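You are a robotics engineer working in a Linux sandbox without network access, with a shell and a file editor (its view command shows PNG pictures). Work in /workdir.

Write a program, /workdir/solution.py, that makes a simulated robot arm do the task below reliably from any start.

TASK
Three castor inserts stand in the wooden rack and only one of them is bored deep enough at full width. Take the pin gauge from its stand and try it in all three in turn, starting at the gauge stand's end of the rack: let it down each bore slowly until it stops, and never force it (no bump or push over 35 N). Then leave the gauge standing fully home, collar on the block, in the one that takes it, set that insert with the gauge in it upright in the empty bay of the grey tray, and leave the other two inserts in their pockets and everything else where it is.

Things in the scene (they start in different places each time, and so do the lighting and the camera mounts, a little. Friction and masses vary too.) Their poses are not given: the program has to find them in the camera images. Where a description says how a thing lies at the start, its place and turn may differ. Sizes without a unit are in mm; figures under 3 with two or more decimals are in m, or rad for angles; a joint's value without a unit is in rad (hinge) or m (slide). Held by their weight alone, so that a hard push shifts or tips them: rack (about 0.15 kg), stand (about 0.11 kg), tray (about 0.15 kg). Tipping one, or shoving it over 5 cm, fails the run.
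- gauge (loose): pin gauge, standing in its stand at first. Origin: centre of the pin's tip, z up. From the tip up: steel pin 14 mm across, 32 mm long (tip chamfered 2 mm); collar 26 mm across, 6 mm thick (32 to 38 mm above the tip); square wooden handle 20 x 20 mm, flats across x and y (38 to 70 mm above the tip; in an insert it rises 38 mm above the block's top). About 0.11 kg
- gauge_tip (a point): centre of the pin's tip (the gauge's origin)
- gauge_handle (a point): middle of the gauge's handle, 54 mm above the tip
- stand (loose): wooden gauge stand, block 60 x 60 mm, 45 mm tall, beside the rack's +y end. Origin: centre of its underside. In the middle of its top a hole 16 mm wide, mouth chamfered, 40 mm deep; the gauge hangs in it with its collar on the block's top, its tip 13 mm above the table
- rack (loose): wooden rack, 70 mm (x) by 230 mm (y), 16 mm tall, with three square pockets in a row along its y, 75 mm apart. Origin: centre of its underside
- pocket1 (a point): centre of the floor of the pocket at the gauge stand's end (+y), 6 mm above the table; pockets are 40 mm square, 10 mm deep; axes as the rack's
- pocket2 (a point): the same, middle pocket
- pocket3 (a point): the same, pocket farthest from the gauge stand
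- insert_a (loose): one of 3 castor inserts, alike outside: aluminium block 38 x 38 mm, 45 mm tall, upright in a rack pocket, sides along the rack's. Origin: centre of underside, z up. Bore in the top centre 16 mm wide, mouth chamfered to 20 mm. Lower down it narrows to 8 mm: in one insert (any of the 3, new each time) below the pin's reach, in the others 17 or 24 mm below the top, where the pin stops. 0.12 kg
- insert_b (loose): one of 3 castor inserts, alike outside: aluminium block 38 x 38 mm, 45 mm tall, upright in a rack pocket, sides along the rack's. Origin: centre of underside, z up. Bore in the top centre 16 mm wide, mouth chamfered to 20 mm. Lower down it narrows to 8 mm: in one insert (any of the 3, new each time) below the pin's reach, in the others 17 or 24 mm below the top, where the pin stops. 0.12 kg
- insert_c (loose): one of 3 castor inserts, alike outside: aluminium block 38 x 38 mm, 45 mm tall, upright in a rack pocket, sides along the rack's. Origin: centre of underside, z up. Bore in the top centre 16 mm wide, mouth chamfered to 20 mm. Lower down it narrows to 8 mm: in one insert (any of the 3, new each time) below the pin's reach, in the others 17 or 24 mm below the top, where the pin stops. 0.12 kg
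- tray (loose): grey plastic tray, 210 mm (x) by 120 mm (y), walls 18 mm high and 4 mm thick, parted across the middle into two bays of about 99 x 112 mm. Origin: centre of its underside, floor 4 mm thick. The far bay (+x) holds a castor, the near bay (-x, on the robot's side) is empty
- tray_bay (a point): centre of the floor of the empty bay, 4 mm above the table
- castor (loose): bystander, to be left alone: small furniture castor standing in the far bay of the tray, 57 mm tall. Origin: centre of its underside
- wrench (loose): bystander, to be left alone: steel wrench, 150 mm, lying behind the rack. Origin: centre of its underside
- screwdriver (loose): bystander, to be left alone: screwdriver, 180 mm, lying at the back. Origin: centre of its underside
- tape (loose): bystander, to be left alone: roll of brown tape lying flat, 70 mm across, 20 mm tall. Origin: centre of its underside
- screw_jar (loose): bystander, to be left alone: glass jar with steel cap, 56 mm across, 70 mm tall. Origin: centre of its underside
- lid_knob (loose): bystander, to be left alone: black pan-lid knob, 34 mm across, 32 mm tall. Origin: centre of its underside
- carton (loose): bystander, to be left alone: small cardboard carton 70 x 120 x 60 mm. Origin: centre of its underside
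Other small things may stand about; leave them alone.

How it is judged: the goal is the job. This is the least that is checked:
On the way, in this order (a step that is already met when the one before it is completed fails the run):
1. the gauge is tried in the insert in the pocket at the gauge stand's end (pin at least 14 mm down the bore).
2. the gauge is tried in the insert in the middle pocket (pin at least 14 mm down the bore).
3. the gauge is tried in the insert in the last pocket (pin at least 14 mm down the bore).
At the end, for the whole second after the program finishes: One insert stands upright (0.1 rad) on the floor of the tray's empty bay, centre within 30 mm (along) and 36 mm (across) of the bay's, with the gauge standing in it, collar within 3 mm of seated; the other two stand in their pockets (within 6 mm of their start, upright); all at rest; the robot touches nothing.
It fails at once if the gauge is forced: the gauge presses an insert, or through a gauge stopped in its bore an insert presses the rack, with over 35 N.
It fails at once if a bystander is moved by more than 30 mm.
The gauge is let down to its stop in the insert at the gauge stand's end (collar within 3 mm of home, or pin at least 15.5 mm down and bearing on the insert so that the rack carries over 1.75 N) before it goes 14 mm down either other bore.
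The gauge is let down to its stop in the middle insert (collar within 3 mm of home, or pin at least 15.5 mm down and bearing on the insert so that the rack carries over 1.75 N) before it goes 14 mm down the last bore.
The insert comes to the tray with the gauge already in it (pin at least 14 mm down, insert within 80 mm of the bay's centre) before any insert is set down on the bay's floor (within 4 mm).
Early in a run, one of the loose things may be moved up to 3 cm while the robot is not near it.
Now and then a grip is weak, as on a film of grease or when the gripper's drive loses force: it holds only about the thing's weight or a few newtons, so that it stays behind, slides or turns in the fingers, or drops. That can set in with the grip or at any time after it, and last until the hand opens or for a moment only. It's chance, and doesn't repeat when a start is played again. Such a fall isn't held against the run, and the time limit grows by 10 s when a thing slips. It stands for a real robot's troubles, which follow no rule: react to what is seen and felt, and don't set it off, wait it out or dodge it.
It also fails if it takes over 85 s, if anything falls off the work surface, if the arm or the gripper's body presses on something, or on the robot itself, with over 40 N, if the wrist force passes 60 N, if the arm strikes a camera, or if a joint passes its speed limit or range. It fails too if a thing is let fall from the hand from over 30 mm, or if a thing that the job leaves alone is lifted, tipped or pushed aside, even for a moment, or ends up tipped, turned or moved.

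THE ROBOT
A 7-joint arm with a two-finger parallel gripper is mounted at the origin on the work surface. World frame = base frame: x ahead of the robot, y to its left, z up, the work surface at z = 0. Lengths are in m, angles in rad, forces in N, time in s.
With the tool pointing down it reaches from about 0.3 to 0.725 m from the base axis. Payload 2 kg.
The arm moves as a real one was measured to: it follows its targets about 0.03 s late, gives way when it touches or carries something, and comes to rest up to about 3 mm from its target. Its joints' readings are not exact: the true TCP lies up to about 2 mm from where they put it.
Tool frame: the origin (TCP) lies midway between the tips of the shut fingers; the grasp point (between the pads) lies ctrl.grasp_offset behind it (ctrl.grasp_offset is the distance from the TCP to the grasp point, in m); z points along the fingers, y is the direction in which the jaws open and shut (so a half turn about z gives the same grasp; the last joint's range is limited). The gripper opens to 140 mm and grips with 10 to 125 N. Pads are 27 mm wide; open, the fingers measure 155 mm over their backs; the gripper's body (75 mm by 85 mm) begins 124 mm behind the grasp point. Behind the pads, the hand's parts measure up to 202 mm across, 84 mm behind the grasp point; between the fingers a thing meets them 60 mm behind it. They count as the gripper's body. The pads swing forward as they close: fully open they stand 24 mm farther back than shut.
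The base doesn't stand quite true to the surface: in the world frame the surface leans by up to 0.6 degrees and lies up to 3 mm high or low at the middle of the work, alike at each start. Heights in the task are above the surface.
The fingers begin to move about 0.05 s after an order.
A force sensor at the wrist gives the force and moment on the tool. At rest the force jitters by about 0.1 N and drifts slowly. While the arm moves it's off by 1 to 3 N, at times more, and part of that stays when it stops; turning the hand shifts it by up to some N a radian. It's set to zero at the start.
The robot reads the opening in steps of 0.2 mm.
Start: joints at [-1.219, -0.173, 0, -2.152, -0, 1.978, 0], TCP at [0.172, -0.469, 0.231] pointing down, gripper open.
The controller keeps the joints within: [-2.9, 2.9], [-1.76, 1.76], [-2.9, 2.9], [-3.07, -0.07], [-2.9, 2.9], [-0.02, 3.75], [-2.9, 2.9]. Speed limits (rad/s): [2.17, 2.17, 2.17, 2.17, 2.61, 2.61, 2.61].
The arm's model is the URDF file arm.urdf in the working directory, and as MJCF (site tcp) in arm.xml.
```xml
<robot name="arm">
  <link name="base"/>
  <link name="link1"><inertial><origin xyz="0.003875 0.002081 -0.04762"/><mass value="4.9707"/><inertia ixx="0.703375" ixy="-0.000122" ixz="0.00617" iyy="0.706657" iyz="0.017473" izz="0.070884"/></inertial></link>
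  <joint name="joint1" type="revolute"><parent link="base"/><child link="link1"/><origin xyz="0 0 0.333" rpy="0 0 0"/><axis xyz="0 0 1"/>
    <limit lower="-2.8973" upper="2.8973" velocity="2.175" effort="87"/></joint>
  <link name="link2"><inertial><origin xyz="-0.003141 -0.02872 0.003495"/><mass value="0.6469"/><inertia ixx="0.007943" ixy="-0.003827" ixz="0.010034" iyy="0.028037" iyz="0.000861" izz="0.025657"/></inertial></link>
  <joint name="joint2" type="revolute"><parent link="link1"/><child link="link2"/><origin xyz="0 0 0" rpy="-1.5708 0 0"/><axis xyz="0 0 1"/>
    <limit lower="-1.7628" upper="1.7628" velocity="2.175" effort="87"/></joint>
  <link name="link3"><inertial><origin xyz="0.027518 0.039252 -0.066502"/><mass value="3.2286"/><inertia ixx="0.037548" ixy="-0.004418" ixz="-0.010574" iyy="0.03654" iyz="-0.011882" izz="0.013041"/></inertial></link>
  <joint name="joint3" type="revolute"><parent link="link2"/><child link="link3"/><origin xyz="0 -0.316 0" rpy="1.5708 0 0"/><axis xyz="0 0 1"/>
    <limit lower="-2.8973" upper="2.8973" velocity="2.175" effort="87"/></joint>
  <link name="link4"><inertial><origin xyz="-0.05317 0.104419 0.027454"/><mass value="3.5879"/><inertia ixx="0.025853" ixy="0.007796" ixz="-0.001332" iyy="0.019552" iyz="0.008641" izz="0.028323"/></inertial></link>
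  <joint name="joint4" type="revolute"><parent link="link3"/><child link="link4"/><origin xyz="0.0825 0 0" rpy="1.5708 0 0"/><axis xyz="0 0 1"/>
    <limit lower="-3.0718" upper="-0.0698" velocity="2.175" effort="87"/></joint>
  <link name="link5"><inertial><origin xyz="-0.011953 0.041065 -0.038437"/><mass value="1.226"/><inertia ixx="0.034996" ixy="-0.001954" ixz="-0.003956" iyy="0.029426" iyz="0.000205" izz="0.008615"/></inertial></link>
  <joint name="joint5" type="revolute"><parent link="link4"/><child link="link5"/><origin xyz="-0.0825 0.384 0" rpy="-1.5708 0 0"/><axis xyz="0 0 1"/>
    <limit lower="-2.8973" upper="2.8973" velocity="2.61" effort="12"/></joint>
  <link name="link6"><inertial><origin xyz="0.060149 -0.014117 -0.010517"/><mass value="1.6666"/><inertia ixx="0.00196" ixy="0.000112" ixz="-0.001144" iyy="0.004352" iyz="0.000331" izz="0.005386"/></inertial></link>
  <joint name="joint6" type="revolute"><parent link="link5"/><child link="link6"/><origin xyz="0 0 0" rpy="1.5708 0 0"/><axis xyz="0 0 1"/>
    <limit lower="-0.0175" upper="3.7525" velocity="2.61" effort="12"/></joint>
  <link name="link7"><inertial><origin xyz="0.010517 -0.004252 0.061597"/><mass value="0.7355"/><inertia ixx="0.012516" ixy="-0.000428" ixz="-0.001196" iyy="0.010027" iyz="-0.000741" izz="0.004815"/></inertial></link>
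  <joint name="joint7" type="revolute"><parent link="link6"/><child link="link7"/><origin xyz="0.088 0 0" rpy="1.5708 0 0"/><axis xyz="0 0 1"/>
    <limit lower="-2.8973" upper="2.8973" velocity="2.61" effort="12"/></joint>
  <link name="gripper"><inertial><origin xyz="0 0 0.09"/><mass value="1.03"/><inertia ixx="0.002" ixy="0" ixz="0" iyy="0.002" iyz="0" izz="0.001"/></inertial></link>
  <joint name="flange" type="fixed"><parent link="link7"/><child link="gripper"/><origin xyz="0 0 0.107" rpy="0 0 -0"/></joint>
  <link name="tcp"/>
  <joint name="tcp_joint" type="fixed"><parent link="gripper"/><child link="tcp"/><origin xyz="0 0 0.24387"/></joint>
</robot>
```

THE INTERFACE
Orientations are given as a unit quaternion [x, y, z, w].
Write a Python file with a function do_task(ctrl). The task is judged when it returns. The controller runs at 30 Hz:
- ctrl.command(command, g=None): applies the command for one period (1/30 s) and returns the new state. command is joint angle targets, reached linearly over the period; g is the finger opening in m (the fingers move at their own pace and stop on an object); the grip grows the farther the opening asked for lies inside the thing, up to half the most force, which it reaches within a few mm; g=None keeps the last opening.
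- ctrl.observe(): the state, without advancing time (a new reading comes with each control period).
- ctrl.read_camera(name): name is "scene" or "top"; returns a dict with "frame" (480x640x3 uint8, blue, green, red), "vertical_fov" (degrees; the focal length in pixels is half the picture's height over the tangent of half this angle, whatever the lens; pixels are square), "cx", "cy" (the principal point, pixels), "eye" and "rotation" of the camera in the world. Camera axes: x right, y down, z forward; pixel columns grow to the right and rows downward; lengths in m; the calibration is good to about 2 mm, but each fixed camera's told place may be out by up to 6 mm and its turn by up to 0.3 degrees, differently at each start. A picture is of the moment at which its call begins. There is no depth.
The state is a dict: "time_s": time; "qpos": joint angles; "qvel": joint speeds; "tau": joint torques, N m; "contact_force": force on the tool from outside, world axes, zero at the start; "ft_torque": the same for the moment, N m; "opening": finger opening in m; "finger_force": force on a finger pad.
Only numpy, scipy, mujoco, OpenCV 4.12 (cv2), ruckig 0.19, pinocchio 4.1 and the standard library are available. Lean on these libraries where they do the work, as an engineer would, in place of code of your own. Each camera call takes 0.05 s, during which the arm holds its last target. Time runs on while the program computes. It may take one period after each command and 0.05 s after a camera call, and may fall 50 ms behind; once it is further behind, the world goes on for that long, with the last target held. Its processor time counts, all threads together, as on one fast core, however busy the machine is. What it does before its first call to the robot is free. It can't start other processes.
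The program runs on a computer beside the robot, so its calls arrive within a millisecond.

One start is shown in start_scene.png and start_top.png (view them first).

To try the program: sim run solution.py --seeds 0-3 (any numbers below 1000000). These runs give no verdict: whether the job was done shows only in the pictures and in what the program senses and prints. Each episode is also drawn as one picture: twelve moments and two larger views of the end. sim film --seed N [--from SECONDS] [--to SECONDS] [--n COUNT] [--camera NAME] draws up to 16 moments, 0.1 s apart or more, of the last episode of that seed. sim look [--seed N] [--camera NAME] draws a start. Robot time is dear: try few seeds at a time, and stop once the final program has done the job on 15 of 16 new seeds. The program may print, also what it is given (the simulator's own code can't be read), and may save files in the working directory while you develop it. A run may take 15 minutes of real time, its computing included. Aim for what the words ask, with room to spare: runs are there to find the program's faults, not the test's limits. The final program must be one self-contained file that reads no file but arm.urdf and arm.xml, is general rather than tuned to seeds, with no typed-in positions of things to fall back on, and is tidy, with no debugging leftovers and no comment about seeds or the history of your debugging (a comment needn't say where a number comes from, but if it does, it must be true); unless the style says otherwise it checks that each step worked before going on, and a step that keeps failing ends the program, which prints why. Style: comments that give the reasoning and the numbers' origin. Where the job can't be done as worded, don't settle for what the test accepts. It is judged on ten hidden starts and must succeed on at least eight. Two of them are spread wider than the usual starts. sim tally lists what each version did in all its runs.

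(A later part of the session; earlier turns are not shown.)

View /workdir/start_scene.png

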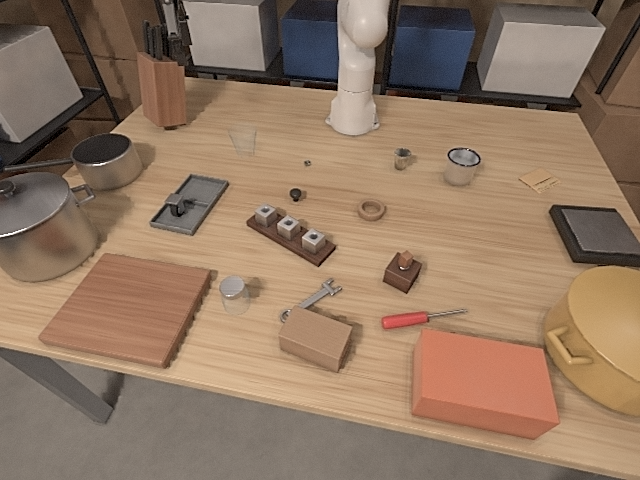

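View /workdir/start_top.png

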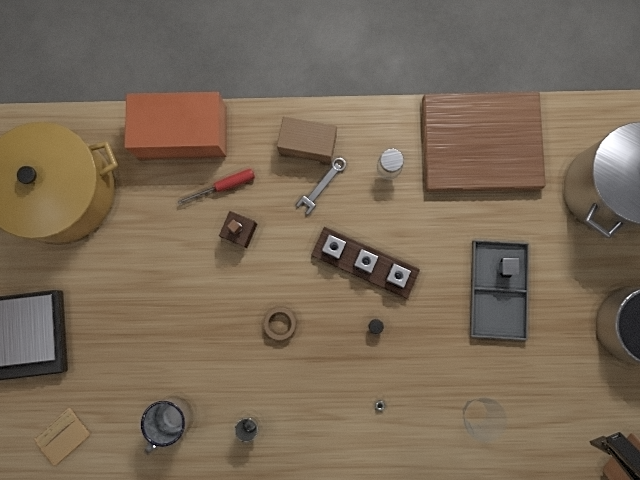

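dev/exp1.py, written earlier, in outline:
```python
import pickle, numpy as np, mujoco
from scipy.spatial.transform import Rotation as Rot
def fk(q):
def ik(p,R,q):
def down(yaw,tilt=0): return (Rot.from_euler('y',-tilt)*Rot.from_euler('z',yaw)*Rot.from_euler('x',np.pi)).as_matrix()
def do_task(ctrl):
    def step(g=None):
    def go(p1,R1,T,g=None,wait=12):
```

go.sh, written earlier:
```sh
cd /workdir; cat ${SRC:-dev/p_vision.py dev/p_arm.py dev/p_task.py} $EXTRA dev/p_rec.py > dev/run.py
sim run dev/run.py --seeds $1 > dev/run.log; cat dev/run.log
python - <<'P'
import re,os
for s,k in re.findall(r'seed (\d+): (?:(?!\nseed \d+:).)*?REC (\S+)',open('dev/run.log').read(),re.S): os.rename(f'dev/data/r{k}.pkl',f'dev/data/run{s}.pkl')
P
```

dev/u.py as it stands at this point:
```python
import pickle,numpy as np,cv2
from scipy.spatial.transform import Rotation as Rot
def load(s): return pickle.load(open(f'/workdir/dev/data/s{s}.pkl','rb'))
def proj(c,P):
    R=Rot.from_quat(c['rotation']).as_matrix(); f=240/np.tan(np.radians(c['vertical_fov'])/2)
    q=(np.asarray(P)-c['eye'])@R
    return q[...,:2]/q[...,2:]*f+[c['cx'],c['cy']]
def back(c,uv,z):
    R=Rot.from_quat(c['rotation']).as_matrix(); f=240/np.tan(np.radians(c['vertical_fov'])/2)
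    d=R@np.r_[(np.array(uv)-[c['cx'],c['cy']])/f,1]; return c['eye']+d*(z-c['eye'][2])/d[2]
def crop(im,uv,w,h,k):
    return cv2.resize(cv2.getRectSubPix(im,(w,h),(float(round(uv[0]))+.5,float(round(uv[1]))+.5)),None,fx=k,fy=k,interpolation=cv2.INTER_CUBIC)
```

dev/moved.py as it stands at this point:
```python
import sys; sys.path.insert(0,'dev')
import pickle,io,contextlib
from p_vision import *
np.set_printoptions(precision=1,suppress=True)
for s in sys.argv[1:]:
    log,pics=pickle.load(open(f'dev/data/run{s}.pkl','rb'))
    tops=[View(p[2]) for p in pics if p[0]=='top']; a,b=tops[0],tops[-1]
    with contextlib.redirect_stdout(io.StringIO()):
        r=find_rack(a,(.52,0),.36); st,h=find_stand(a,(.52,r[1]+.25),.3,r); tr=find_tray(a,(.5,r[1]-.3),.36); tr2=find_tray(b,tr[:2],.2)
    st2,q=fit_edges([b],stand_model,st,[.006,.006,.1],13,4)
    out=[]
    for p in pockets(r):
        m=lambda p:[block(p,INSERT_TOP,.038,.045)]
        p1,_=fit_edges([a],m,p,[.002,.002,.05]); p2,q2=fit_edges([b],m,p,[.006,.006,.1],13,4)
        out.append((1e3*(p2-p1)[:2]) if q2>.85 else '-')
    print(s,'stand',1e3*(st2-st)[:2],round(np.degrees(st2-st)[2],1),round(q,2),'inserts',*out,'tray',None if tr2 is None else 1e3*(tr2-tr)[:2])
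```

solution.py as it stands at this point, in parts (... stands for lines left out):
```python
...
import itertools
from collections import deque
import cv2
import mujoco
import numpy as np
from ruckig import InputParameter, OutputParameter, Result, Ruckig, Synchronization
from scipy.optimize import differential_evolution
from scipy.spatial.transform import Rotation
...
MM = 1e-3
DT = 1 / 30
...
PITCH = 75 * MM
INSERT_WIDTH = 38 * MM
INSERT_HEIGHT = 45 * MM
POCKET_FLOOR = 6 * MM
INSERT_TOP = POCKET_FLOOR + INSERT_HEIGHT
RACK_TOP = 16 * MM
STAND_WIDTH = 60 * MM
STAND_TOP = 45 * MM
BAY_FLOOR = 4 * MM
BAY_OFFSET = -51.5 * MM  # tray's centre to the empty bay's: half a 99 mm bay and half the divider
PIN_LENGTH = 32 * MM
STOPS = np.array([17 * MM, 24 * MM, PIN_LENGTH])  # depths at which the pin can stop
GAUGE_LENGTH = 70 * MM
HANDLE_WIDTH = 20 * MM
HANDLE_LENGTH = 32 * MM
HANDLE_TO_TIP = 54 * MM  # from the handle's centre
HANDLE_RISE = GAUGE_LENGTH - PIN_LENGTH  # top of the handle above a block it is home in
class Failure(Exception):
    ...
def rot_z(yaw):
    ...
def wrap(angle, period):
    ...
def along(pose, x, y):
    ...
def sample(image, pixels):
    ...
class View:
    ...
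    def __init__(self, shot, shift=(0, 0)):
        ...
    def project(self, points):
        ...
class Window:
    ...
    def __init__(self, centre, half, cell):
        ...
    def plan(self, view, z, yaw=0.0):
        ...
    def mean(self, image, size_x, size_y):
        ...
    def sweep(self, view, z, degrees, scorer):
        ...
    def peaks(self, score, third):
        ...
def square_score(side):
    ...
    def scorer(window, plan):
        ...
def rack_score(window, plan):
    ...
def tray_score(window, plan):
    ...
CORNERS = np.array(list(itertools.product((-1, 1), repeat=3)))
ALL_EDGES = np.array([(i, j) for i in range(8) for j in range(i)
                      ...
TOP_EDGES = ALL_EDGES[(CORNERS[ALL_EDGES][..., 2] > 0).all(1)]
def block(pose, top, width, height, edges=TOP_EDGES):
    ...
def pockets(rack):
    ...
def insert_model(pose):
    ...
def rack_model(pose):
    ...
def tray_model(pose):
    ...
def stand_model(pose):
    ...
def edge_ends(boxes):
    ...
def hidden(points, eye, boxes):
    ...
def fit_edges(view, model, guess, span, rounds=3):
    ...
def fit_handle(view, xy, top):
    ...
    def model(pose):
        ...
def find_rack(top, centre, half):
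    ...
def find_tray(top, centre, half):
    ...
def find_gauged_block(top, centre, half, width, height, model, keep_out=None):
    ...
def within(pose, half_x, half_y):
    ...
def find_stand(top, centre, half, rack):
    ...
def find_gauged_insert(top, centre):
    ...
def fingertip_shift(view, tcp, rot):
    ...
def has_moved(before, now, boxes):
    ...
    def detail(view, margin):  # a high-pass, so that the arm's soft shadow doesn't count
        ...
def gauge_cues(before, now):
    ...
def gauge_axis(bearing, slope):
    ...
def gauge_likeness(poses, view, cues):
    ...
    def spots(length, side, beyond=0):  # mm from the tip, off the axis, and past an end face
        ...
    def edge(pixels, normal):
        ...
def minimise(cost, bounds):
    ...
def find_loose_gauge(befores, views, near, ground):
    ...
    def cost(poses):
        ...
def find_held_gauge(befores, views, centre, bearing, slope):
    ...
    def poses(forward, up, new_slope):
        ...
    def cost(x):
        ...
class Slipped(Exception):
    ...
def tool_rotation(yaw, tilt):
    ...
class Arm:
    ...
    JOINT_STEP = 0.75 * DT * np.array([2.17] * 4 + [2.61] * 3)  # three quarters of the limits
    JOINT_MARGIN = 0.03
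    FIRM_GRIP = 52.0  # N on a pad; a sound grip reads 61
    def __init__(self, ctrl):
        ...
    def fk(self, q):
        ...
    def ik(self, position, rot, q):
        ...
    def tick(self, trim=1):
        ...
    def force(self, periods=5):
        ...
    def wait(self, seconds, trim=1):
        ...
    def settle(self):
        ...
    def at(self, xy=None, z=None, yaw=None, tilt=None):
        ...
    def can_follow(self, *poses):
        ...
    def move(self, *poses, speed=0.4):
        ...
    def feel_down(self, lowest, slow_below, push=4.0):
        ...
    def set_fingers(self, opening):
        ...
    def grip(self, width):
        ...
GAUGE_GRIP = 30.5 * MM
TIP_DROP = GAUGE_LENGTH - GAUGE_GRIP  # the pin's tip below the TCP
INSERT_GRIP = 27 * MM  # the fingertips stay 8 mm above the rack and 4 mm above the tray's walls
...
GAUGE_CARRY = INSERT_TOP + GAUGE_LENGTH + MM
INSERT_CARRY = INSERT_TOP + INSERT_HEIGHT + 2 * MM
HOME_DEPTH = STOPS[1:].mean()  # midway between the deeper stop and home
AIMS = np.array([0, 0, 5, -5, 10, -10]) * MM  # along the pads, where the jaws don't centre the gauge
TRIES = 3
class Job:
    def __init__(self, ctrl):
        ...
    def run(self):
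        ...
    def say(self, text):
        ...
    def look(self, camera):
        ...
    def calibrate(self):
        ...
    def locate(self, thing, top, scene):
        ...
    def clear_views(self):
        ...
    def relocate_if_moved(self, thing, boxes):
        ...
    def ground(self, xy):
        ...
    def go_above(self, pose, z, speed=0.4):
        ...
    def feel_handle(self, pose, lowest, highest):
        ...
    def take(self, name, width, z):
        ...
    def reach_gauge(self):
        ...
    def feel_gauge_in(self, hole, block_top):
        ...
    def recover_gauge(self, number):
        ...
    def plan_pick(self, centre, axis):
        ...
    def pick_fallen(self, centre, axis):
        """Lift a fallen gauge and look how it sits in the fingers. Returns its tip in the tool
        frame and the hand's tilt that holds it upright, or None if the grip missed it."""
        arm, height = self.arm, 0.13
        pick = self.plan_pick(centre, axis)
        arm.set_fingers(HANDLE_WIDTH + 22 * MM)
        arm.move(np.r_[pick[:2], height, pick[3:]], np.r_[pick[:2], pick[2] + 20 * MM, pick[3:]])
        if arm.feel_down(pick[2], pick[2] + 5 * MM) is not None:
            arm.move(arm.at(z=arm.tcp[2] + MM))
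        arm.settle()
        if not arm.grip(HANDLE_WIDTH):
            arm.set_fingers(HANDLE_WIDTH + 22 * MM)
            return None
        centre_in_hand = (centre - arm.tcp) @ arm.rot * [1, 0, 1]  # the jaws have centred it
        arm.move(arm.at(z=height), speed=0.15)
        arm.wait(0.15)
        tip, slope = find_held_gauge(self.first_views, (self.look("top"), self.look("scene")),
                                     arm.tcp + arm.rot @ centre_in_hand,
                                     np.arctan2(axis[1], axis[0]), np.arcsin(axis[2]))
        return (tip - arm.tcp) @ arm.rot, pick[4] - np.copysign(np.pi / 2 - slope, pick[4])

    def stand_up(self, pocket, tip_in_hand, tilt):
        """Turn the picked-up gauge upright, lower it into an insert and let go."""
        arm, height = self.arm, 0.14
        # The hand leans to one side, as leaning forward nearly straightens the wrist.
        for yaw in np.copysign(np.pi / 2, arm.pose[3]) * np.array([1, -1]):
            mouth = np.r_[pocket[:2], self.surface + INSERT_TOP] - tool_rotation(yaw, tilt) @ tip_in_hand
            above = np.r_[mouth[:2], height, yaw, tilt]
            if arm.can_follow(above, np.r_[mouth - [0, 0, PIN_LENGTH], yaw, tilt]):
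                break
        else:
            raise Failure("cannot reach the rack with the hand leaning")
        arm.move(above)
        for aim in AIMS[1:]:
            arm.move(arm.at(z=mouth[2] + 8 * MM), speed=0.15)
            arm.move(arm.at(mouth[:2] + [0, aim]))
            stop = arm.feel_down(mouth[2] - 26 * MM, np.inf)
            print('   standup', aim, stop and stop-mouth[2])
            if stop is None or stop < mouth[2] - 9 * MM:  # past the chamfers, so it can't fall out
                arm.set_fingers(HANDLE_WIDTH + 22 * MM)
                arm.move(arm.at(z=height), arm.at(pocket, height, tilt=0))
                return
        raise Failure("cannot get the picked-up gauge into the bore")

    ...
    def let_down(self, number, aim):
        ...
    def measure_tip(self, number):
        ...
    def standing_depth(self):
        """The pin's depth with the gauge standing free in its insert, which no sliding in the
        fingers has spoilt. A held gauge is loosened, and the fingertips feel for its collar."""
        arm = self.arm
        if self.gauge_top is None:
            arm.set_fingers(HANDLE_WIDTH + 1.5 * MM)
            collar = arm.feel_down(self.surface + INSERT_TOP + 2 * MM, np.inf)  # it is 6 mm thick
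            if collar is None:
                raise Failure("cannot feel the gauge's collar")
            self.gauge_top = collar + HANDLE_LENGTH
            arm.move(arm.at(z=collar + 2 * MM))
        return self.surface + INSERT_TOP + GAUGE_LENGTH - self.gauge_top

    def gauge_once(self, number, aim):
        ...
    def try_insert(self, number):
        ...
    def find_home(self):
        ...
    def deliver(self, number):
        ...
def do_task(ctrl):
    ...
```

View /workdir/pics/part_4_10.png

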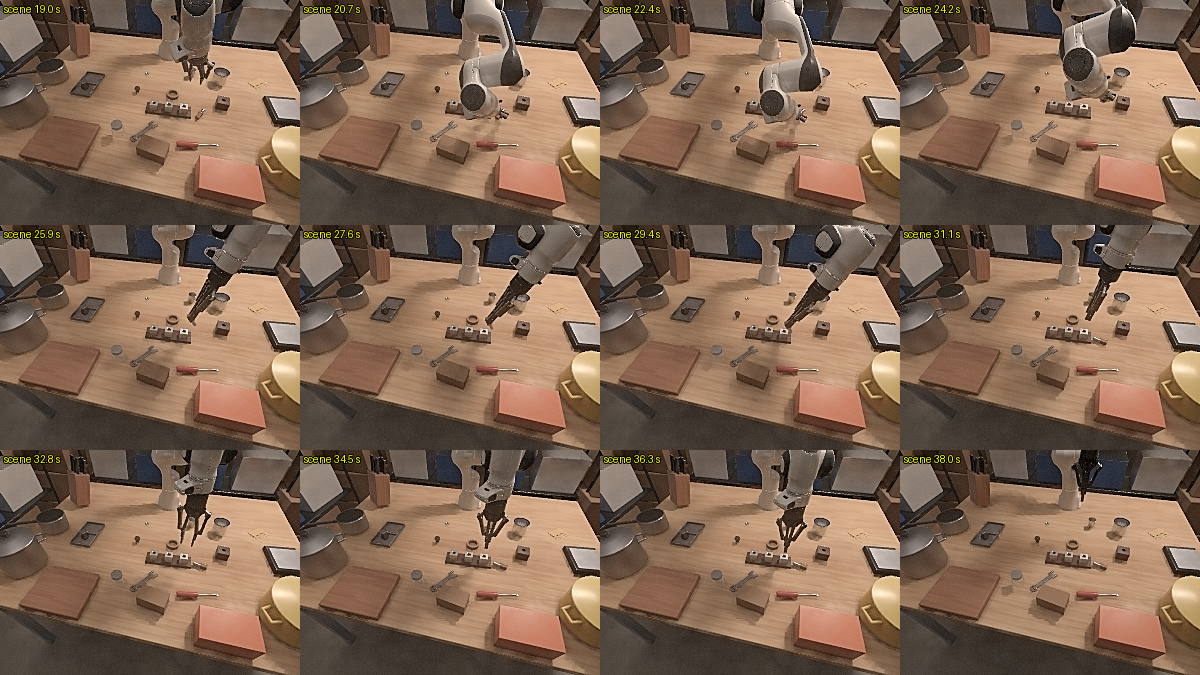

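```bash
cd /workdir; python - <<'E'
s=open('solution.py').read()
def rep(x,y):
    global s
    assert s.count(x)==1,x
    s=s.replace(x,y)
def between(a,b,new):
    global s
    i=s.index(a); j=s.index(b,i); s=s[:i]+new+s[j:]
rep('''            arm.set_fingers(HANDLE_WIDTH + 1.5 * MM)
''','''            arm.set_fingers(HANDLE_WIDTH + 1.5 * MM)
            arm.move(arm.at(z=arm.tcp[2] + 3 * MM))  # they may be pressing on it already
''')
between("        centre_in_hand = ","    def stand_up",'''        centre_in_hand = (centre - arm.tcp) @ arm.rot * [1, 0, 1]  # the jaws have centred it
        arm.move(arm.at(z=height), speed=0.15)
        # Turned sideways, the hand hides the pin from neither camera.
        yaw = np.copysign(np.pi / 2, pick[3])
        arm.move(arm.at(yaw=yaw))
        arm.wait(0.15)
        tip, slope = find_held_gauge(self.first_views, (self.look("top"), self.look("scene")),
                                     arm.tcp + arm.rot @ centre_in_hand,
                                     yaw * np.sign(pick[4]), np.arcsin(axis[2]))
        return (tip - arm.tcp) @ arm.rot, pick[4] - np.copysign(np.pi / 2 - slope, pick[4])

''')
rep('''        # The hand leans to one side, as leaning forward nearly straightens the wrist.
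        for yaw in np.copysign(np.pi / 2, arm.pose[3]) * np.array([1, -1]):''','''        for yaw in (arm.pose[3], -arm.pose[3]):  # leaning forward would nearly straighten the wrist''')
open('solution.py','w').write(s)
import pickle
keys={s:'%.5f'%pickle.load(open(f'dev/data/s{s}.pkl','rb'))['top'][0]['eye'][0] for s in range(14)}
modes={0:('gauge',1,.040),1:('gauge',2,.028),2:('gauge',1,.015),3:('insert',1,.036),4:('idrop',.04,0),5:('idrop',.2,0),6:('idown',.075,0),7:('gauge',3,.045),9:('gdrop',.25,0),10:('gdrop',.12,0)}
open('dev/x_slip.py','w').write('''

# test harness: fakes slips that the pad force doesn't betray
MODES=%r
_init=Arm.__init__
def init(self,ctrl):
    _init(self,ctrl); real=ctrl.command; S=dict(n=0,z=None,on=False,done=False,d=0,prev=None,t=0,zp=0)
    def command(q,g=None):
        mode,a,b=MODES['%%.5f'%%ctrl.pics[0][2]['eye'][0]]
        kind=None if not self.held else 'g' if self.held<.03 else 'i'
        if S['prev'] is not None and kind==mode[0]: S['d']+=np.linalg.norm(self.pose[:2]-S['prev'])
        S['prev']=self.pose[:2].copy(); z=self.pose[2]
        if not S['done'] and not S['on'] and kind==mode[0]:
            if mode in('gauge','insert'):
                lifts=1+sum(S['d']>x for x in S.setdefault('marks',[]))
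                rising=z>S['zp']+1e-5
                if rising and not S.get('was') and S['d']-S.get('dl',-1)>.04: S['n']+=1; S['dl']=S['d']; S['on']=S['n']==a; S['z']=z
                S['was']=rising
            elif mode=='idown': S['on']=S['d']>.05 and z<a
            else: S['on']=S['d']>a
            if S['on']: print('   FAKE',mode,round(self.state['time_s'],1)); S['h']=self.held
        S['zp']=z
        if S['on']:
            S['t']+=1
            if (z>S['z']+b) if mode in('gauge','insert') else S['t']>7: S['on']=False; S['done']=True; S['t']=4
            r=dict(real(q,.0215 if mode[0]=='g' else .0395)); r['opening']=S['h']; r['finger_force']=61.; return r
        r=dict(real(q,g))
        if S['done'] and S['t']>0: S['t']-=1; r['finger_force']=61.
        return r
    class C:
        observe=ctrl.observe
    self.ctrl=C(); self.ctrl.command=command
Arm.__init__=init
'''%{keys[k]:v for k,v in modes.items()})
E
SRC=solution.py EXTRA=dev/x_slip.py bash dev/go.sh 0-7 | grep -v -e drawn -e cal -e REC -e printed
```

```text
seed 0: ran (48.6 s, 0.55 s of it while the program computed)
  peaks (forces smoothed over 0.04 s; joint_speed as a share of its limit): {'wrist_N': 5.65, 'joint_speed': 0.71}
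      9.5 s  gauge found in its stand; the surface is at -0.2 mm
       FAKE gauge 11.9
     13.3 s  the gauge slipped from the fingers
     26.0 s  insert 1: the pin stops 24.3 mm down
     31.0 s  insert 2: the pin stops 17.2 mm down
     37.1 s  insert 3: the pin stops 32.0 mm down
       gauged 0.5753456688798968
     47.1 s  done: the insert stands 1 mm from the bay's centre with the gauge in it
seed 1: ran (48.71 s, 0.49 s of it while the program computed)
  peaks (forces smoothed over 0.04 s; joint_speed as a share of its limit): {'wrist_N': 5.82, 'joint_speed': 0.78}
      9.5 s  gauge found in its stand; the surface is at -0.5 mm
     18.1 s  insert 1: the pin stops 23.8 mm down
       FAKE gauge 18.1
     19.0 s  the gauge slipped from the fingers
     29.8 s  insert 2: the pin stops 17.0 mm down
     36.0 s  insert 3: the pin stops 31.8 mm down
       gauged 0.3338647816461779
     47.2 s  done: the insert stands 0 mm from the bay's centre with the gauge in it
seed 2: ran (57.96 s, 0.56 s of it while the program computed)
  peaks (forces smoothed over 0.04 s; joint_speed as a share of its limit): {'wrist_N': 5.58, 'joint_speed': 0.77}
      9.8 s  gauge found in its stand; the surface is at -0.5 mm
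       FAKE gauge 12.2
     18.1 s  the gauge may have slid (depth reads 14.3 mm); feeling for its collar
     21.1 s  insert 1: the pin stops 32.5 mm down
     28.2 s  insert 2: the pin stops 17.3 mm down
     33.6 s  insert 3: the pin stops 24.2 mm down
     35.8 s  the rack has moved; looking again
     44.9 s  insert 1: the pin stops 32.1 mm down
       gauged 0.4704931263174636
     56.4 s  done: the insert stands 5 mm from the bay's centre with the gauge in it
seed 3: ran (60.03 s, 0.47 s of it while the program computed)
  peaks (forces smoothed over 0.04 s; joint_speed as a share of its limit): {'wrist_N': 5.64, 'joint_speed': 0.72}
      9.1 s  gauge found in its stand; the surface is at -0.7 mm
     18.4 s  insert 1: the pin stops 31.8 mm down
     23.4 s  insert 2: the pin stops 16.9 mm down
     28.9 s  insert 3: the pin stops 23.8 mm down
     35.4 s  insert 1: the pin stops 31.8 mm down
       FAKE insert 38.3
     39.7 s  the insert slipped from the fingers
       gauged 0.7312322838411305
       gauged 0.2899358905038734
     58.6 s  done: the insert stands 3 mm from the bay's centre with the gauge in it
seed 4: ran (48.75 s, 0.38 s of it while the program computed)
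  peaks (forces smoothed over 0.04 s; joint_speed as a share of its limit): {'wrist_N': 5.9, 'joint_speed': 0.79}
      9.1 s  gauge found in its stand; the surface is at -0.4 mm
     17.2 s  insert 1: the pin stops 16.4 mm down
     23.4 s  insert 2: the pin stops 31.0 mm down
     28.8 s  insert 3: the pin stops 22.9 mm down
     35.1 s  insert 2: the pin stops 31.0 mm down
       FAKE idrop 39.8
     41.0 s  the insert slipped from the fingers
       gauged 0.37833536678946267
    Stopped: the insert is not standing where it was seen
seed 5: ran (44.64 s, 0.49 s of it while the program computed)
  peaks (forces smoothed over 0.04 s; joint_speed as a share of its limit): {'wrist_N': 5.75, 'joint_speed': 0.74}
     10.3 s  gauge found in its stand; the surface is at +0.2 mm
     18.8 s  insert 1: the pin stops 18.0 mm down
     24.2 s  insert 2: the pin stops 25.1 mm down
     30.5 s  insert 3: the pin stops 33.1 mm down
       FAKE idrop 35.8
     36.8 s  the insert slipped from the fingers
       gauged 0.4510775398485892
    Stopped: the insert is not standing where it was seen
seed 6: ran (40.16 s, 0.34 s of it while the program computed)
  peaks (forces smoothed over 0.04 s; joint_speed as a share of its limit): {'wrist_N': 6.31, 'joint_speed': 0.71}
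     10.2 s  gauge found in its stand; the surface is at -0.1 mm
     19.1 s  insert 1: the pin stops 24.5 mm down
     24.1 s  insert 2: the pin stops 17.5 mm down
     30.3 s  insert 3: the pin stops 32.4 mm down
       FAKE idown 36.7
     37.1 s  the insert slipped from the fingers
       gauged 0.5663406573496552
     38.8 s  done: the insert stands 4 mm from the bay's centre with the gauge in it
seed 7: ran (54.87 s, 0.33 s of it while the program computed)
  peaks (forces smoothed over 0.04 s; joint_speed as a share of its limit): {'wrist_N': 6.38, 'joint_speed': 0.72}
      9.6 s  gauge found in its stand; the surface is at +0.8 mm
     18.9 s  insert 1: the pin stops 32.5 mm down
     24.1 s  insert 2: the pin stops 17.9 mm down
       FAKE gauge 24.1
     25.0 s  the gauge slipped from the fingers
     35.9 s  insert 3: the pin stops 25.5 mm down
     42.5 s  insert 1: the pin stops 32.9 mm down
       gauged 0.5123729237967733
     53.5 s  done: the insert stands 1 mm from the bay's centre with the gauge in it
8 run
```

```bash
cd /workdir; cat > dev/end.py <<'E'
import sys; sys.path.insert(0,'dev')
from u import *
from exp1 import fk
ims=[]
for s in sys.argv[1:]:
    log,pics=pickle.load(open(f'dev/data/run{s}.pkl','rb'))
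    last=[fk(st['qpos'])[0] for q,g,st in log if st['finger_force']>30][-1]; last[2]=.04
    for n in ('top','scene'):
        d=[p[2] for p in pics if p[0]==n][-1]; im=crop(d['frame'],proj(d,last),90,90,4); cv2.putText(im,s,(4,18),0,.6,(0,255,0),2); ims.append(im)
ims+=[ims[0]*0]*(-len(ims)%4)
cv2.imwrite('dev/m.png',np.vstack([np.hstack(ims[i:i+4]) for i in range(0,len(ims),4)]))
E
python dev/end.py 4 5 3 1 6 2; python dev/moved.py 0 1 2 3 6 7 2>&1 | tail -8
```

View /workdir/dev/m.png

```text
0 stand [-0.3  0.1] -1.8 0.86 inserts [-0.6 -0.4] [-0.6 -0.4] - tray [0. 0.]
1 stand [0. 0.] 0.0 0.58 inserts [-0.6 -0.6] [ 0.  -0.4] - tray [0. 0.]
2 stand [-0.4  0. ] -1.1 0.66 inserts [-8.   1.4] [-3.  0.] [-2.  -0.5] tray [0. 0.]
3 stand [0.4 0. ] -2.7 0.69 inserts - [-1.6 -1.6] [-1.4 -2. ] tray [0. 0.]
6 stand [0.  0.4] 0.8 0.63 inserts [0. 0.] [0. 0.] - tray [0. 0.]
7 stand [-0.4  0.6] 0.0 0.92 inserts - [-0.5 -0.2] [0.3 0.2] tray [0. 0.]
```

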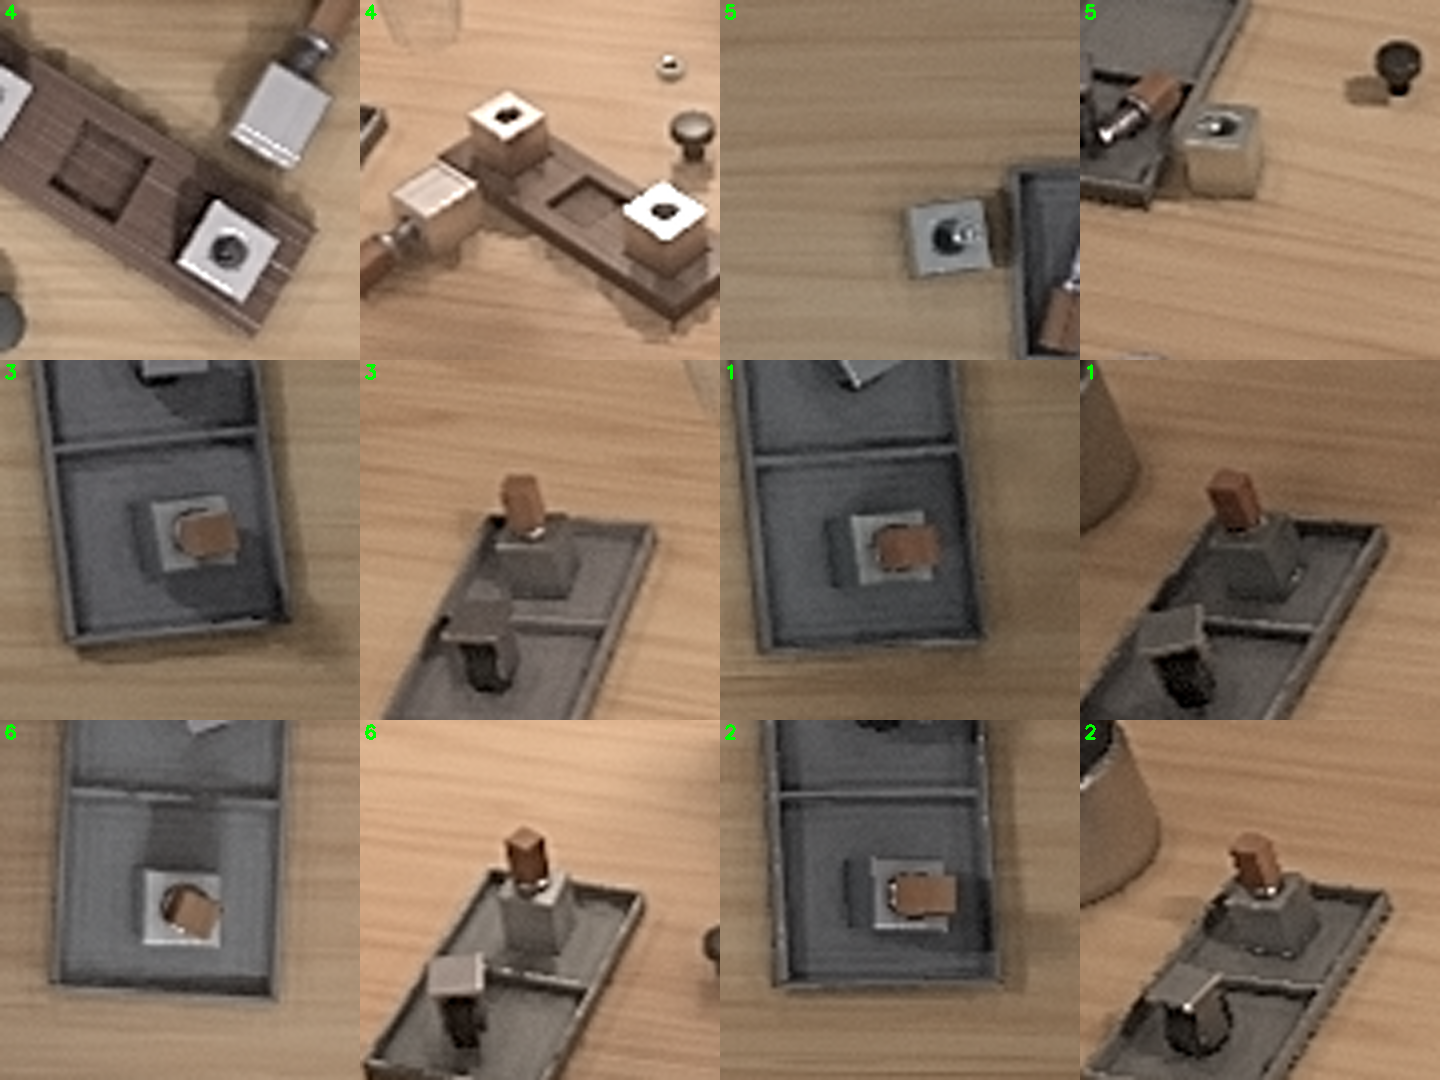

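```bash
cd /workdir; python - <<'E'
import sys; sys.path.insert(0,'dev')
from u import *
from exp1 import fk
for s,a,b,n in ((2,16.4,27.,4),(3,18.2,19.2,1),(3,35.3,39,4)):
    log,pics=pickle.load(open(f'dev/data/run{s}.pkl','rb')); print('seed',s)
    for q,g,st in [x for x in log if a<x[2]['time_s']<b][::n]: print('  ',round(st['time_s'],2),round(1e3*st['opening'],1),round(st['finger_force'],1),np.round(1e3*fk(st['qpos'])[0],1),np.round(st['contact_force'],1),np.round(1e3*(st['qpos']-q),1)[[1,3,5]])
E
```

```text
seed 2
   16.41 16.0 63.7 [671.2  -6.   93.1] [ 1.2 -0.  -0.9] [1.1 0.4 0.2]
   16.54 16.0 63.7 [671.3  -6.   92.3] [ 0.8 -0.3 -0.4] [-0.4  0.8 -1.6]
   16.68 16.0 63.7 [671.3  -6.   90.4] [ 0.5  0.  -0.6] [-0.3  0.9 -1.6]
   16.81 16.0 63.7 [671.3  -6.   88.1] [ 1.2 -0.3 -0.7] [ 0.9  1.6 -0.9]
   16.94 16.0 63.7 [670.8  -6.   86.4] [ 0.8  0.  -0.2] [-0.2  0.5 -1.5]
   17.07 16.0 63.7 [670.8  -6.   84.6] [ 1.3  0.3 -0.5] [-0.3  0.4 -1.6]
   17.21 16.0 63.7 [670.9  -6.   82.5] [ 0.3  0.4 -1. ] [ 0.1  0.6 -1.6]
   17.34 16.0 63.7 [670.8  -6.   80.7] [ 0.7  0.6 -0.5] [-0.1  0.5 -1.8]
   17.48 16.0 63.7 [670.8  -6.   78.9] [ 0.8 -0.4 -1.3] [-0.2  0.4 -2. ]
   17.61 16.0 63.7 [670.9  -6.   77. ] [ 1.  -0.1 -0.1] [-0.1  0.5 -1.9]
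   17.74 16.0 64.1 [671.   -6.   75.8] [-0.  -0.3  2.8] [-1.   1.  -3.1]
   17.88 16.0 64.2 [670.9  -6.   75.7] [-0.4  0.1  4.6] [-3.2  2.2 -6.7]
   18.01 16.0 64.2 [670.9  -6.   75.7] [-0.7  0.2  4.8] [-3.3  2.2 -6.6]
   18.14 18.5 26.9 [670.9  -6.   75.6] [0.7 0.3 0.6] [-3.2  2.1 -6.6]
   18.27 21.6 0.0 [670.1  -6.   72.5] [ 0.5  0.5 -0.3] [ 0.3 -2.3 -0.8]
   18.41 21.6 0.0 [672.4  -6.1  75.5] [ 0.6  0.3 -0.3] [ 4.  -3.8 10.2]
   18.54 21.6 0.0 [671.5  -6.1  80.2] [-0.2  0.3  0.6] [-0.3  1.8 -1. ]
   18.68 21.6 0.0 [669.5  -6.   78.3] [-0.1 -0.4 -0. ] [-1.3 -0.9 -3.6]
   18.81 21.6 0.0 [670.   -6.1  77.4] [0.2 0.1 0.1] [-2.2 -5.3  1. ]
   18.94 21.6 0.0 [670.8  -6.   78.2] [0.2 0.4 0.3] [-3.5 -5.2  1.3]
   19.07 21.6 0.0 [670.4  -6.   76.8] [-0.6 -0.3 -0.4] [-4.  -4.2 -2.1]
   19.21 21.6 0.0 [670.7  -6.   74.2] [-0.2  0.3  0.2] [-2.8 -4.3 -1. ]
   19.34 21.6 0.0 [671.   -6.1  72.6] [ 0.1 -0.1  0.2] [-2.5 -3.1 -1.9]
   19.48 21.6 0.0 [671.2  -6.1  71.1] [0.  0.1 0.2] [-2.1 -1.4 -3.3]
   19.61 21.6 0.0 [671.4  -6.1  69.2] [-0.1 -0.3 -0. ] [-0.7  0.7 -4.3]
   19.74 21.6 0.0 [671.1  -6.1  67.4] [-0.4  0.1  0.1] [-0.8  0.7 -4.4]
   19.88 21.6 0.0 [670.9  -6.   65.5] [-0.3  0.3  0.1] [-1.3  0.  -4.2]
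   20.01 21.6 0.0 [671.   -6.1  63.6] [-0.2 -0.4 -0. ] [-1.1  0.3 -4.2]
   20.14 21.6 0.0 [671.   -6.   61.7] [0.4 0.3 0.1] [-0.9  0.4 -4.3]
   20.27 21.6 0.0 [670.9  -6.   59.9] [ 0.1  0.2 -0.1] [-1.2  0.2 -4.2]
   20.41 21.6 0.0 [670.9  -6.1  58. ] [ 0.2 -0.  -0.1] [-1.1  0.2 -4.2]
   20.54 21.6 1.7 [671.   -6.   56.2] [-0.3  0.1  2. ] [-1.1  0.2 -4.2]
   20.68 21.6 2.2 [671.2  -6.   56. ] [-0.6  0.2  4.1] [-3.2  1.6 -7.1]
   20.81 21.6 2.2 [671.1  -6.   56. ] [-1.  -0.   4.3] [-3.   1.8 -7.1]
   20.94 21.6 2.1 [671.2  -6.   56.1] [-0.9  0.   4.1] [-3.   2.  -7.2]
   21.07 21.6 0.6 [671.2  -6.1  56.2] [-0.1  0.2  1.2] [ 1.1  0.9 -1.8]
   21.21 23.9 0.0 [671.3  -6.1  56.5] [-0.3  0.2  0.3] [ 2.3  1.  -0.3]
   21.34 40.1 0.0 [671.5  -6.   56.8] [-0.   0.   0.1] [ 1.9  1.  -0.3]
   21.48 40.1 0.0 [671.6  -6.   57. ] [-0.1  0.1 -0.1] [3.5 2.1 0.6]
   21.61 40.1 0.0 [671.7  -6.   57.9] [-0.1  0.1 -0.1] [3.5 3.3 0.5]
   21.74 40.1 0.0 [670.8  -6.1  57.8] [-0.2  0.   0.4] [ 2.2  2.4 -0.9]
   21.88 40.1 0.0 [670.4  -6.1  57.4] [ 0.4 -0.3  0.4] [ 1.5  0.5 -0.4]
   22.01 40.1 0.0 [670.4  -6.   57.5] [ 0.2 -0.2  0. ] [ 0.7 -1.1  0.3]
   22.14 40.1 0.0 [670.4  -6.1  57.5] [ 0.  -0.  -0.1] [-0.1 -2.6  1. ]
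   22.27 40.1 0.0 [670.7  -6.1  57.6] [-0.1 -0.3  0.5] [-0.9 -3.4  1.5]
   22.41 27.4 0.0 [670.7  -6.1  57.7] [ 0.  -0.3  0.1] [-1.  -3.4  1.6]
   22.54 23.4 0.0 [670.8  -6.1  57.7] [ 0.1 -0.4  0.1] [-0.9 -3.3  1.6]
   22.68 19.6 10.6 [670.8  -6.   57.7] [-0.1 -0.4  0.3] [-0.9 -3.3  1.5]
   22.81 17.8 60.8 [671.2  -6.   58.1] [ 0.4  0.1 -0.5] [-1.  -2.5  1.5]
   22.94 17.8 61.1 [671.1  -6.   58. ] [-0.1  0.1  0.4] [-0.8 -2.5  1.6]
   23.07 17.8 61.0 [671.2  -6.   58.2] [-0.1  0.1 -1.3] [ 2.6 -3.4  6.1]
   23.21 17.8 61.0 [671.7  -6.   62. ] [ 0.7  0.1 -1.4] [ 4.9 -3.4 10.1]
   23.34 17.8 61.0 [670.9  -6.   66.8] [ 0.  -0.   0.5] [-1.8 -1.6  0.8]
   23.48 17.8 61.0 [670.3  -6.1  65.7] [ 0.7 -0.2 -1.6] [ 1.8 -4.   5. ]
   23.61 17.8 61.0 [672.   -6.1  71.9] [ 1.4  0.2 -2. ] [ 9.4 -6.8 18.9]
   23.74 17.8 61.0 [671.7  -6.1  89.3] [1.2 0.7 0.2] [ 2.9 -6.1 12. ]
   23.88 17.8 61.0 [671.1  -6.1 103.2] [ 0.  -0.1 -1.3] [ 0.8 -7.7 10.7]
   24.01 17.8 61.0 [671.5  -6.1 114.1] [ 0.1 -0.9 -1.8] [ 2.9 -6.9 12. ]
   24.14 17.8 61.0 [671.   -6.1 122.7] [0.6 0.5 0.9] [-1.5 -2.1  2.1]
   24.27 17.8 61.0 [670.   -6.1 121.6] [-0.  -0.4 -0.9] [-1.6 -2.3 -0.7]
   24.41 17.8 61.0 [669.6  -7.9 120.1] [-0.2  0.9 -1. ] [ 1.6 -2.3  0.3]
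   24.54 17.8 61.0 [669.6 -20.2 121.2] [0.7 0.1 0.8] [ 5.7  5.6 -1.9]
   24.68 17.8 61.0 [665.7 -42.3 121.4] [ 0.  -0.9 -1.8] [ 6.4  7.6 -5.4]
   24.81 17.8 61.0 [661.8 -64.6 121.4] [-0.   0.2 -1.6] [ 4.4  4.5 -3.7]
   24.94 17.8 61.0 [659.3 -78.6 121.4] [-0.   0.4 -1.7] [ 3.5  3.2 -3.2]
   25.07 17.8 61.0 [658.6 -80.9 121.3] [-0.1 -0.7 -1.2] [ 4.2  3.5 -3. ]
   25.26 17.8 61.0 [658.6 -78.6 121.6] [ 0.2  0.  -1.1] [ 3.3  2.7 -2.9]
   25.39 17.8 61.0 [658.4 -79.3 121.5] [-0.1  0.2 -1.1] [ 3.5  2.7 -3. ]
   25.52 17.8 61.0 [658.3 -79.8 121.3] [-0.1 -0.  -0.3] [ 2.5  3.5 -4.5]
   25.66 17.8 61.0 [657.5 -79.7 118.6] [-0.1 -0.   0.3] [-2.1  1.3 -7.1]
   25.79 17.8 61.0 [657.8 -79.7 112.9] [-0.5 -0.  -0.8] [-1.7 -1.1 -4.4]
   25.93 17.8 61.0 [658.5 -80.  107.9] [ 0.7 -0.1 -1. ] [ 0.4  1.5 -4.8]
   26.06 17.8 61.0 [658.1 -80.  103.8] [-0.6  0.4 -0.6] [-1.   0.7 -5.5]
   26.19 17.8 61.0 [658.2 -80.   99.1] [-0.3 -0.1 -1. ] [-1.3  0.2 -5.2]
   26.32 17.8 61.0 [658.4 -80.   94.2] [-0.7  0.3 -0.7] [-0.2  0.5 -4.4]
   26.46 17.8 61.0 [658.5 -80.   91.5] [-0.  -0.2 -1.2] [ 0.9 -0.1 -2.5]
   26.59 17.8 61.0 [658.3 -79.9  90.8] [-0.  -0.2 -0.6] [-0.8  0.2 -4.4]
   26.73 17.8 61.0 [658.6 -80.   88.8] [-0.3 -0.1 -0.5] [-0.8 -0.2 -3.2]
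   26.86 17.8 61.0 [658.7 -80.   87. ] [-0.  -0.3 -0.6] [ 0.3  1.8 -3.7]
   26.99 17.8 61.0 [658.6 -80.   85. ] [-0.   0.5 -1. ] [ 0.   0.5 -1.9]
seed 3
   18.22 17.6 61.3 [669.1  30.6  58. ] [-0.8 -0.3  4.3] [-2.9  2.1 -7.2]
   18.25 17.6 61.3 [669.1  30.6  58. ] [-0.9 -0.3  4.1] [-3.   2.2 -7.2]
   18.28 17.6 61.3 [669.1  30.6  58. ] [-1.  -0.2  4.1] [-2.9  2.2 -7.2]
   18.32 17.6 61.3 [669.1  30.6  58. ] [-0.9 -0.2  4.1] [-3.   2.1 -7.2]
   18.35 17.6 61.3 [669.1  30.6  57.9] [-1.  -0.1  4.4] [-2.9  2.1 -7.2]
   18.38 17.6 61.3 [669.1  30.6  58. ] [-0.7 -0.5  4.2] [-2.9  2.1 -7.2]
   18.42 17.6 61.3 [669.1  30.6  58. ] [-1.  -0.3  4.4] [-2.9  2.2 -7.1]
   18.45 17.6 61.4 [669.1  30.6  58. ] [-0.9  0.   4.4] [-3.3  2.5 -7.9]
   18.48 17.6 61.4 [669.1  30.6  58. ] [-0.9 -0.2  4.8] [-3.2  2.7 -8.1]
   18.52 17.6 61.4 [669.1  30.6  58. ] [-1.2 -0.4  5.1] [-2.5  2.7 -7.2]
   18.55 17.6 61.4 [669.1  30.6  58. ] [-0.7 -0.1  3.2] [-1.1  2.3 -5.3]
   18.58 17.6 61.3 [669.2  30.6  58.1] [-0.1 -0.4  0.5] [ 1.2  1.4 -2.1]
   18.62 17.6 61.0 [669.2  30.6  58.2] [ 0.   0.1 -1.6] [4.4 0.1 2.6]
   18.65 17.6 61.0 [669.4  30.7  58.7] [-0.2  0.2 -2.7] [ 7.9 -1.7  8.8]
   18.68 17.6 61.0 [669.8  30.6  60.1] [-0.3  0.3 -3.8] [10.2 -3.8 14.5]
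   18.72 17.6 61.0 [670.2  30.7  62.5] [-0.3  0.1 -3.9] [10.8 -5.5 18.4]
   18.75 17.6 61.0 [670.3  30.6  66. ] [-0.6  0.4 -3.8] [10.1 -6.6 19.7]
   18.78 17.6 61.0 [670.3  30.7  70.3] [-0.4 -0.  -2.5] [ 8.3 -6.9 18.5]
   18.82 17.6 61.0 [670.2  30.6  75.1] [-0.4 -0.3 -1.6] [ 5.9 -6.7 16.1]
   18.85 17.6 61.0 [669.9  30.6  79.8] [-1.  -0.5 -0.8] [ 3.5 -6.6 13.3]
   18.88 17.6 61.0 [669.8  30.6  84.3] [-0.1  0.6 -1.2] [ 1.6 -6.4 11.2]
   18.92 17.6 61.0 [669.6  30.6  88.3] [ 0.3 -0.1  0.2] [ 0.4 -6.4  9.9]
   18.95 17.6 61.0 [669.4  30.6  91.6] [ 0.2  0.6 -0.1] [ 0.2 -6.7  9.5]
   18.98 17.6 61.0 [669.4  30.6  94.5] [-0.5  0.4 -0.1] [ 0.6 -7.1 10.2]
   19.02 17.6 61.0 [669.4  30.6  97.1] [-0.4  0.4 -1.2] [ 1.6 -7.4 11.3]
   19.05 17.6 61.0 [669.5  30.5  99.7] [-0.2  0.4 -1.6] [ 2.7 -7.7 12.7]
   19.08 17.6 61.0 [669.6  30.6 102.3] [-0.  -0.2 -2.2] [ 3.8 -7.8 13.8]
   19.12 17.6 61.0 [669.7  30.6 105.2] [-0.3 -0.2 -1.8] [ 4.3 -7.7 14.3]
   19.15 17.6 61.0 [669.9  30.6 108.4] [ 0.7  0.3 -2.6] [ 4.1 -7.3 13.8]
   19.18 17.6 61.0 [669.9  30.6 111.7] [-0.7 -1.3 -1.4] [ 3.2 -6.5 12.2]
seed 3
   35.33 17.6 61.3 [669.2  30.7  58. ] [-0.9 -0.   4.1] [-2.7  2.4 -7.2]
   35.47 20.0 6.6 [669.1  30.8  57.9] [0.8 0.1 0.3] [-2.6  2.3 -7.2]
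   35.6 52.4 0.0 [668.6  30.7  55.2] [-0.5 -0.2 -0.4] [ 0.1 -0.7 -2.3]
   35.78 58.0 0.0 [668.9  30.7  55. ] [-0.1 -0.2  0.3] [ 0.2 -0.5 -1.3]
   35.92 58.0 0.0 [668.9  30.8  55. ] [ 0.1 -0.1  0. ] [-0.3  0.2 -2.5]
   36.05 58.0 0.0 [668.7  30.7  54.8] [ 0.2 -0.3 -0.1] [-0.8  0.3 -3.5]
   36.18 58.0 0.0 [668.7  30.7  54.4] [ 0.   0.4 -0. ] [-1.  -0.5 -3.1]
   36.32 58.0 0.0 [668.7  30.7  53. ] [0.4 0.1 0.4] [-3.4  0.7 -6.9]
   36.45 58.0 0.0 [668.6  30.6  47.5] [-0.5 -0.9  0.1] [-2.3  0.2 -5.7]
   36.58 58.0 0.0 [669.   30.6  42.1] [-0.8 -0.3  0.2] [-0.8  0.7 -4.4]
   36.72 58.0 0.0 [668.8  30.7  38.2] [-0.5  0.3  0.3] [-2.1  0.7 -5.7]
   36.85 58.0 0.0 [668.8  30.6  33.5] [-1.  -0.  -0.2] [-2.3  0.2 -5.5]
   36.98 58.0 0.0 [668.9  30.6  28.5] [-0.1  0.  -0.2] [-1.6  0.4 -5. ]
   37.12 58.0 0.0 [668.8  30.6  24. ] [ 0.8 -0.1 -0.5] [-1.5  0.3 -4.8]
   37.25 58.0 0.0 [669.   30.6  22.2] [ 0.3  0.4 -0.2] [ 1.9 -0.1 -0.4]
   37.38 58.0 0.0 [669.5  30.7  23.2] [-0.1  0.1  0.4] [1.8 0.8 0. ]
   37.52 58.0 0.0 [669.5  30.7  23.3] [ 0.2 -0.1  0.2] [ 2.8  2.8 -0.8]
   37.65 58.0 0.0 [669.1  30.5  23.1] [ 0.4 -0.1  0.4] [ 3.5  3.4 -1.4]
   37.78 46.6 0.0 [668.9  30.6  23.3] [ 0.1 -0.1  0.2] [ 2.8  2.8 -1.4]
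   37.92 42.3 0.0 [668.9  30.6  23.3] [-0.1 -0.  -0.2] [ 2.7  2.7 -1.4]
   38.05 38.2 0.4 [668.9  30.6  23.3] [0.2 0.3 0.5] [ 2.7  2.7 -1.4]
   38.18 35.5 61.9 [669.   30.7  23.8] [-0.4  0.4 -1.7] [ 1.7  2.3 -1.4]
   38.32 35.5 62.1 [668.8  30.7  23.8] [0.  0.7 0.4] [ 1.4  1.6 -1.2]
   38.45 39.4 0.0 [668.6  30.6  23.6] [-0.2 -0.2 -0.4] [3.3 0.6 1.4]
   38.58 39.6 0.0 [669.8  30.6  27.2] [ 0.5 -0.   0.1] [ 5.6 -0.8  9. ]
   38.72 39.6 0.0 [669.   30.6  32.4] [-0.   0.2  0.9] [-0.9  1.  -0.3]
   38.85 39.6 0.0 [667.5  30.5  31. ] [-0.3 -0.2 -1. ] [ 0.1 -1.7  0.2]
   38.98 39.6 0.0 [669.6  30.6  34.8] [-0.2 -0.4 -1. ] [ 9.  -5.3 17.4]
```

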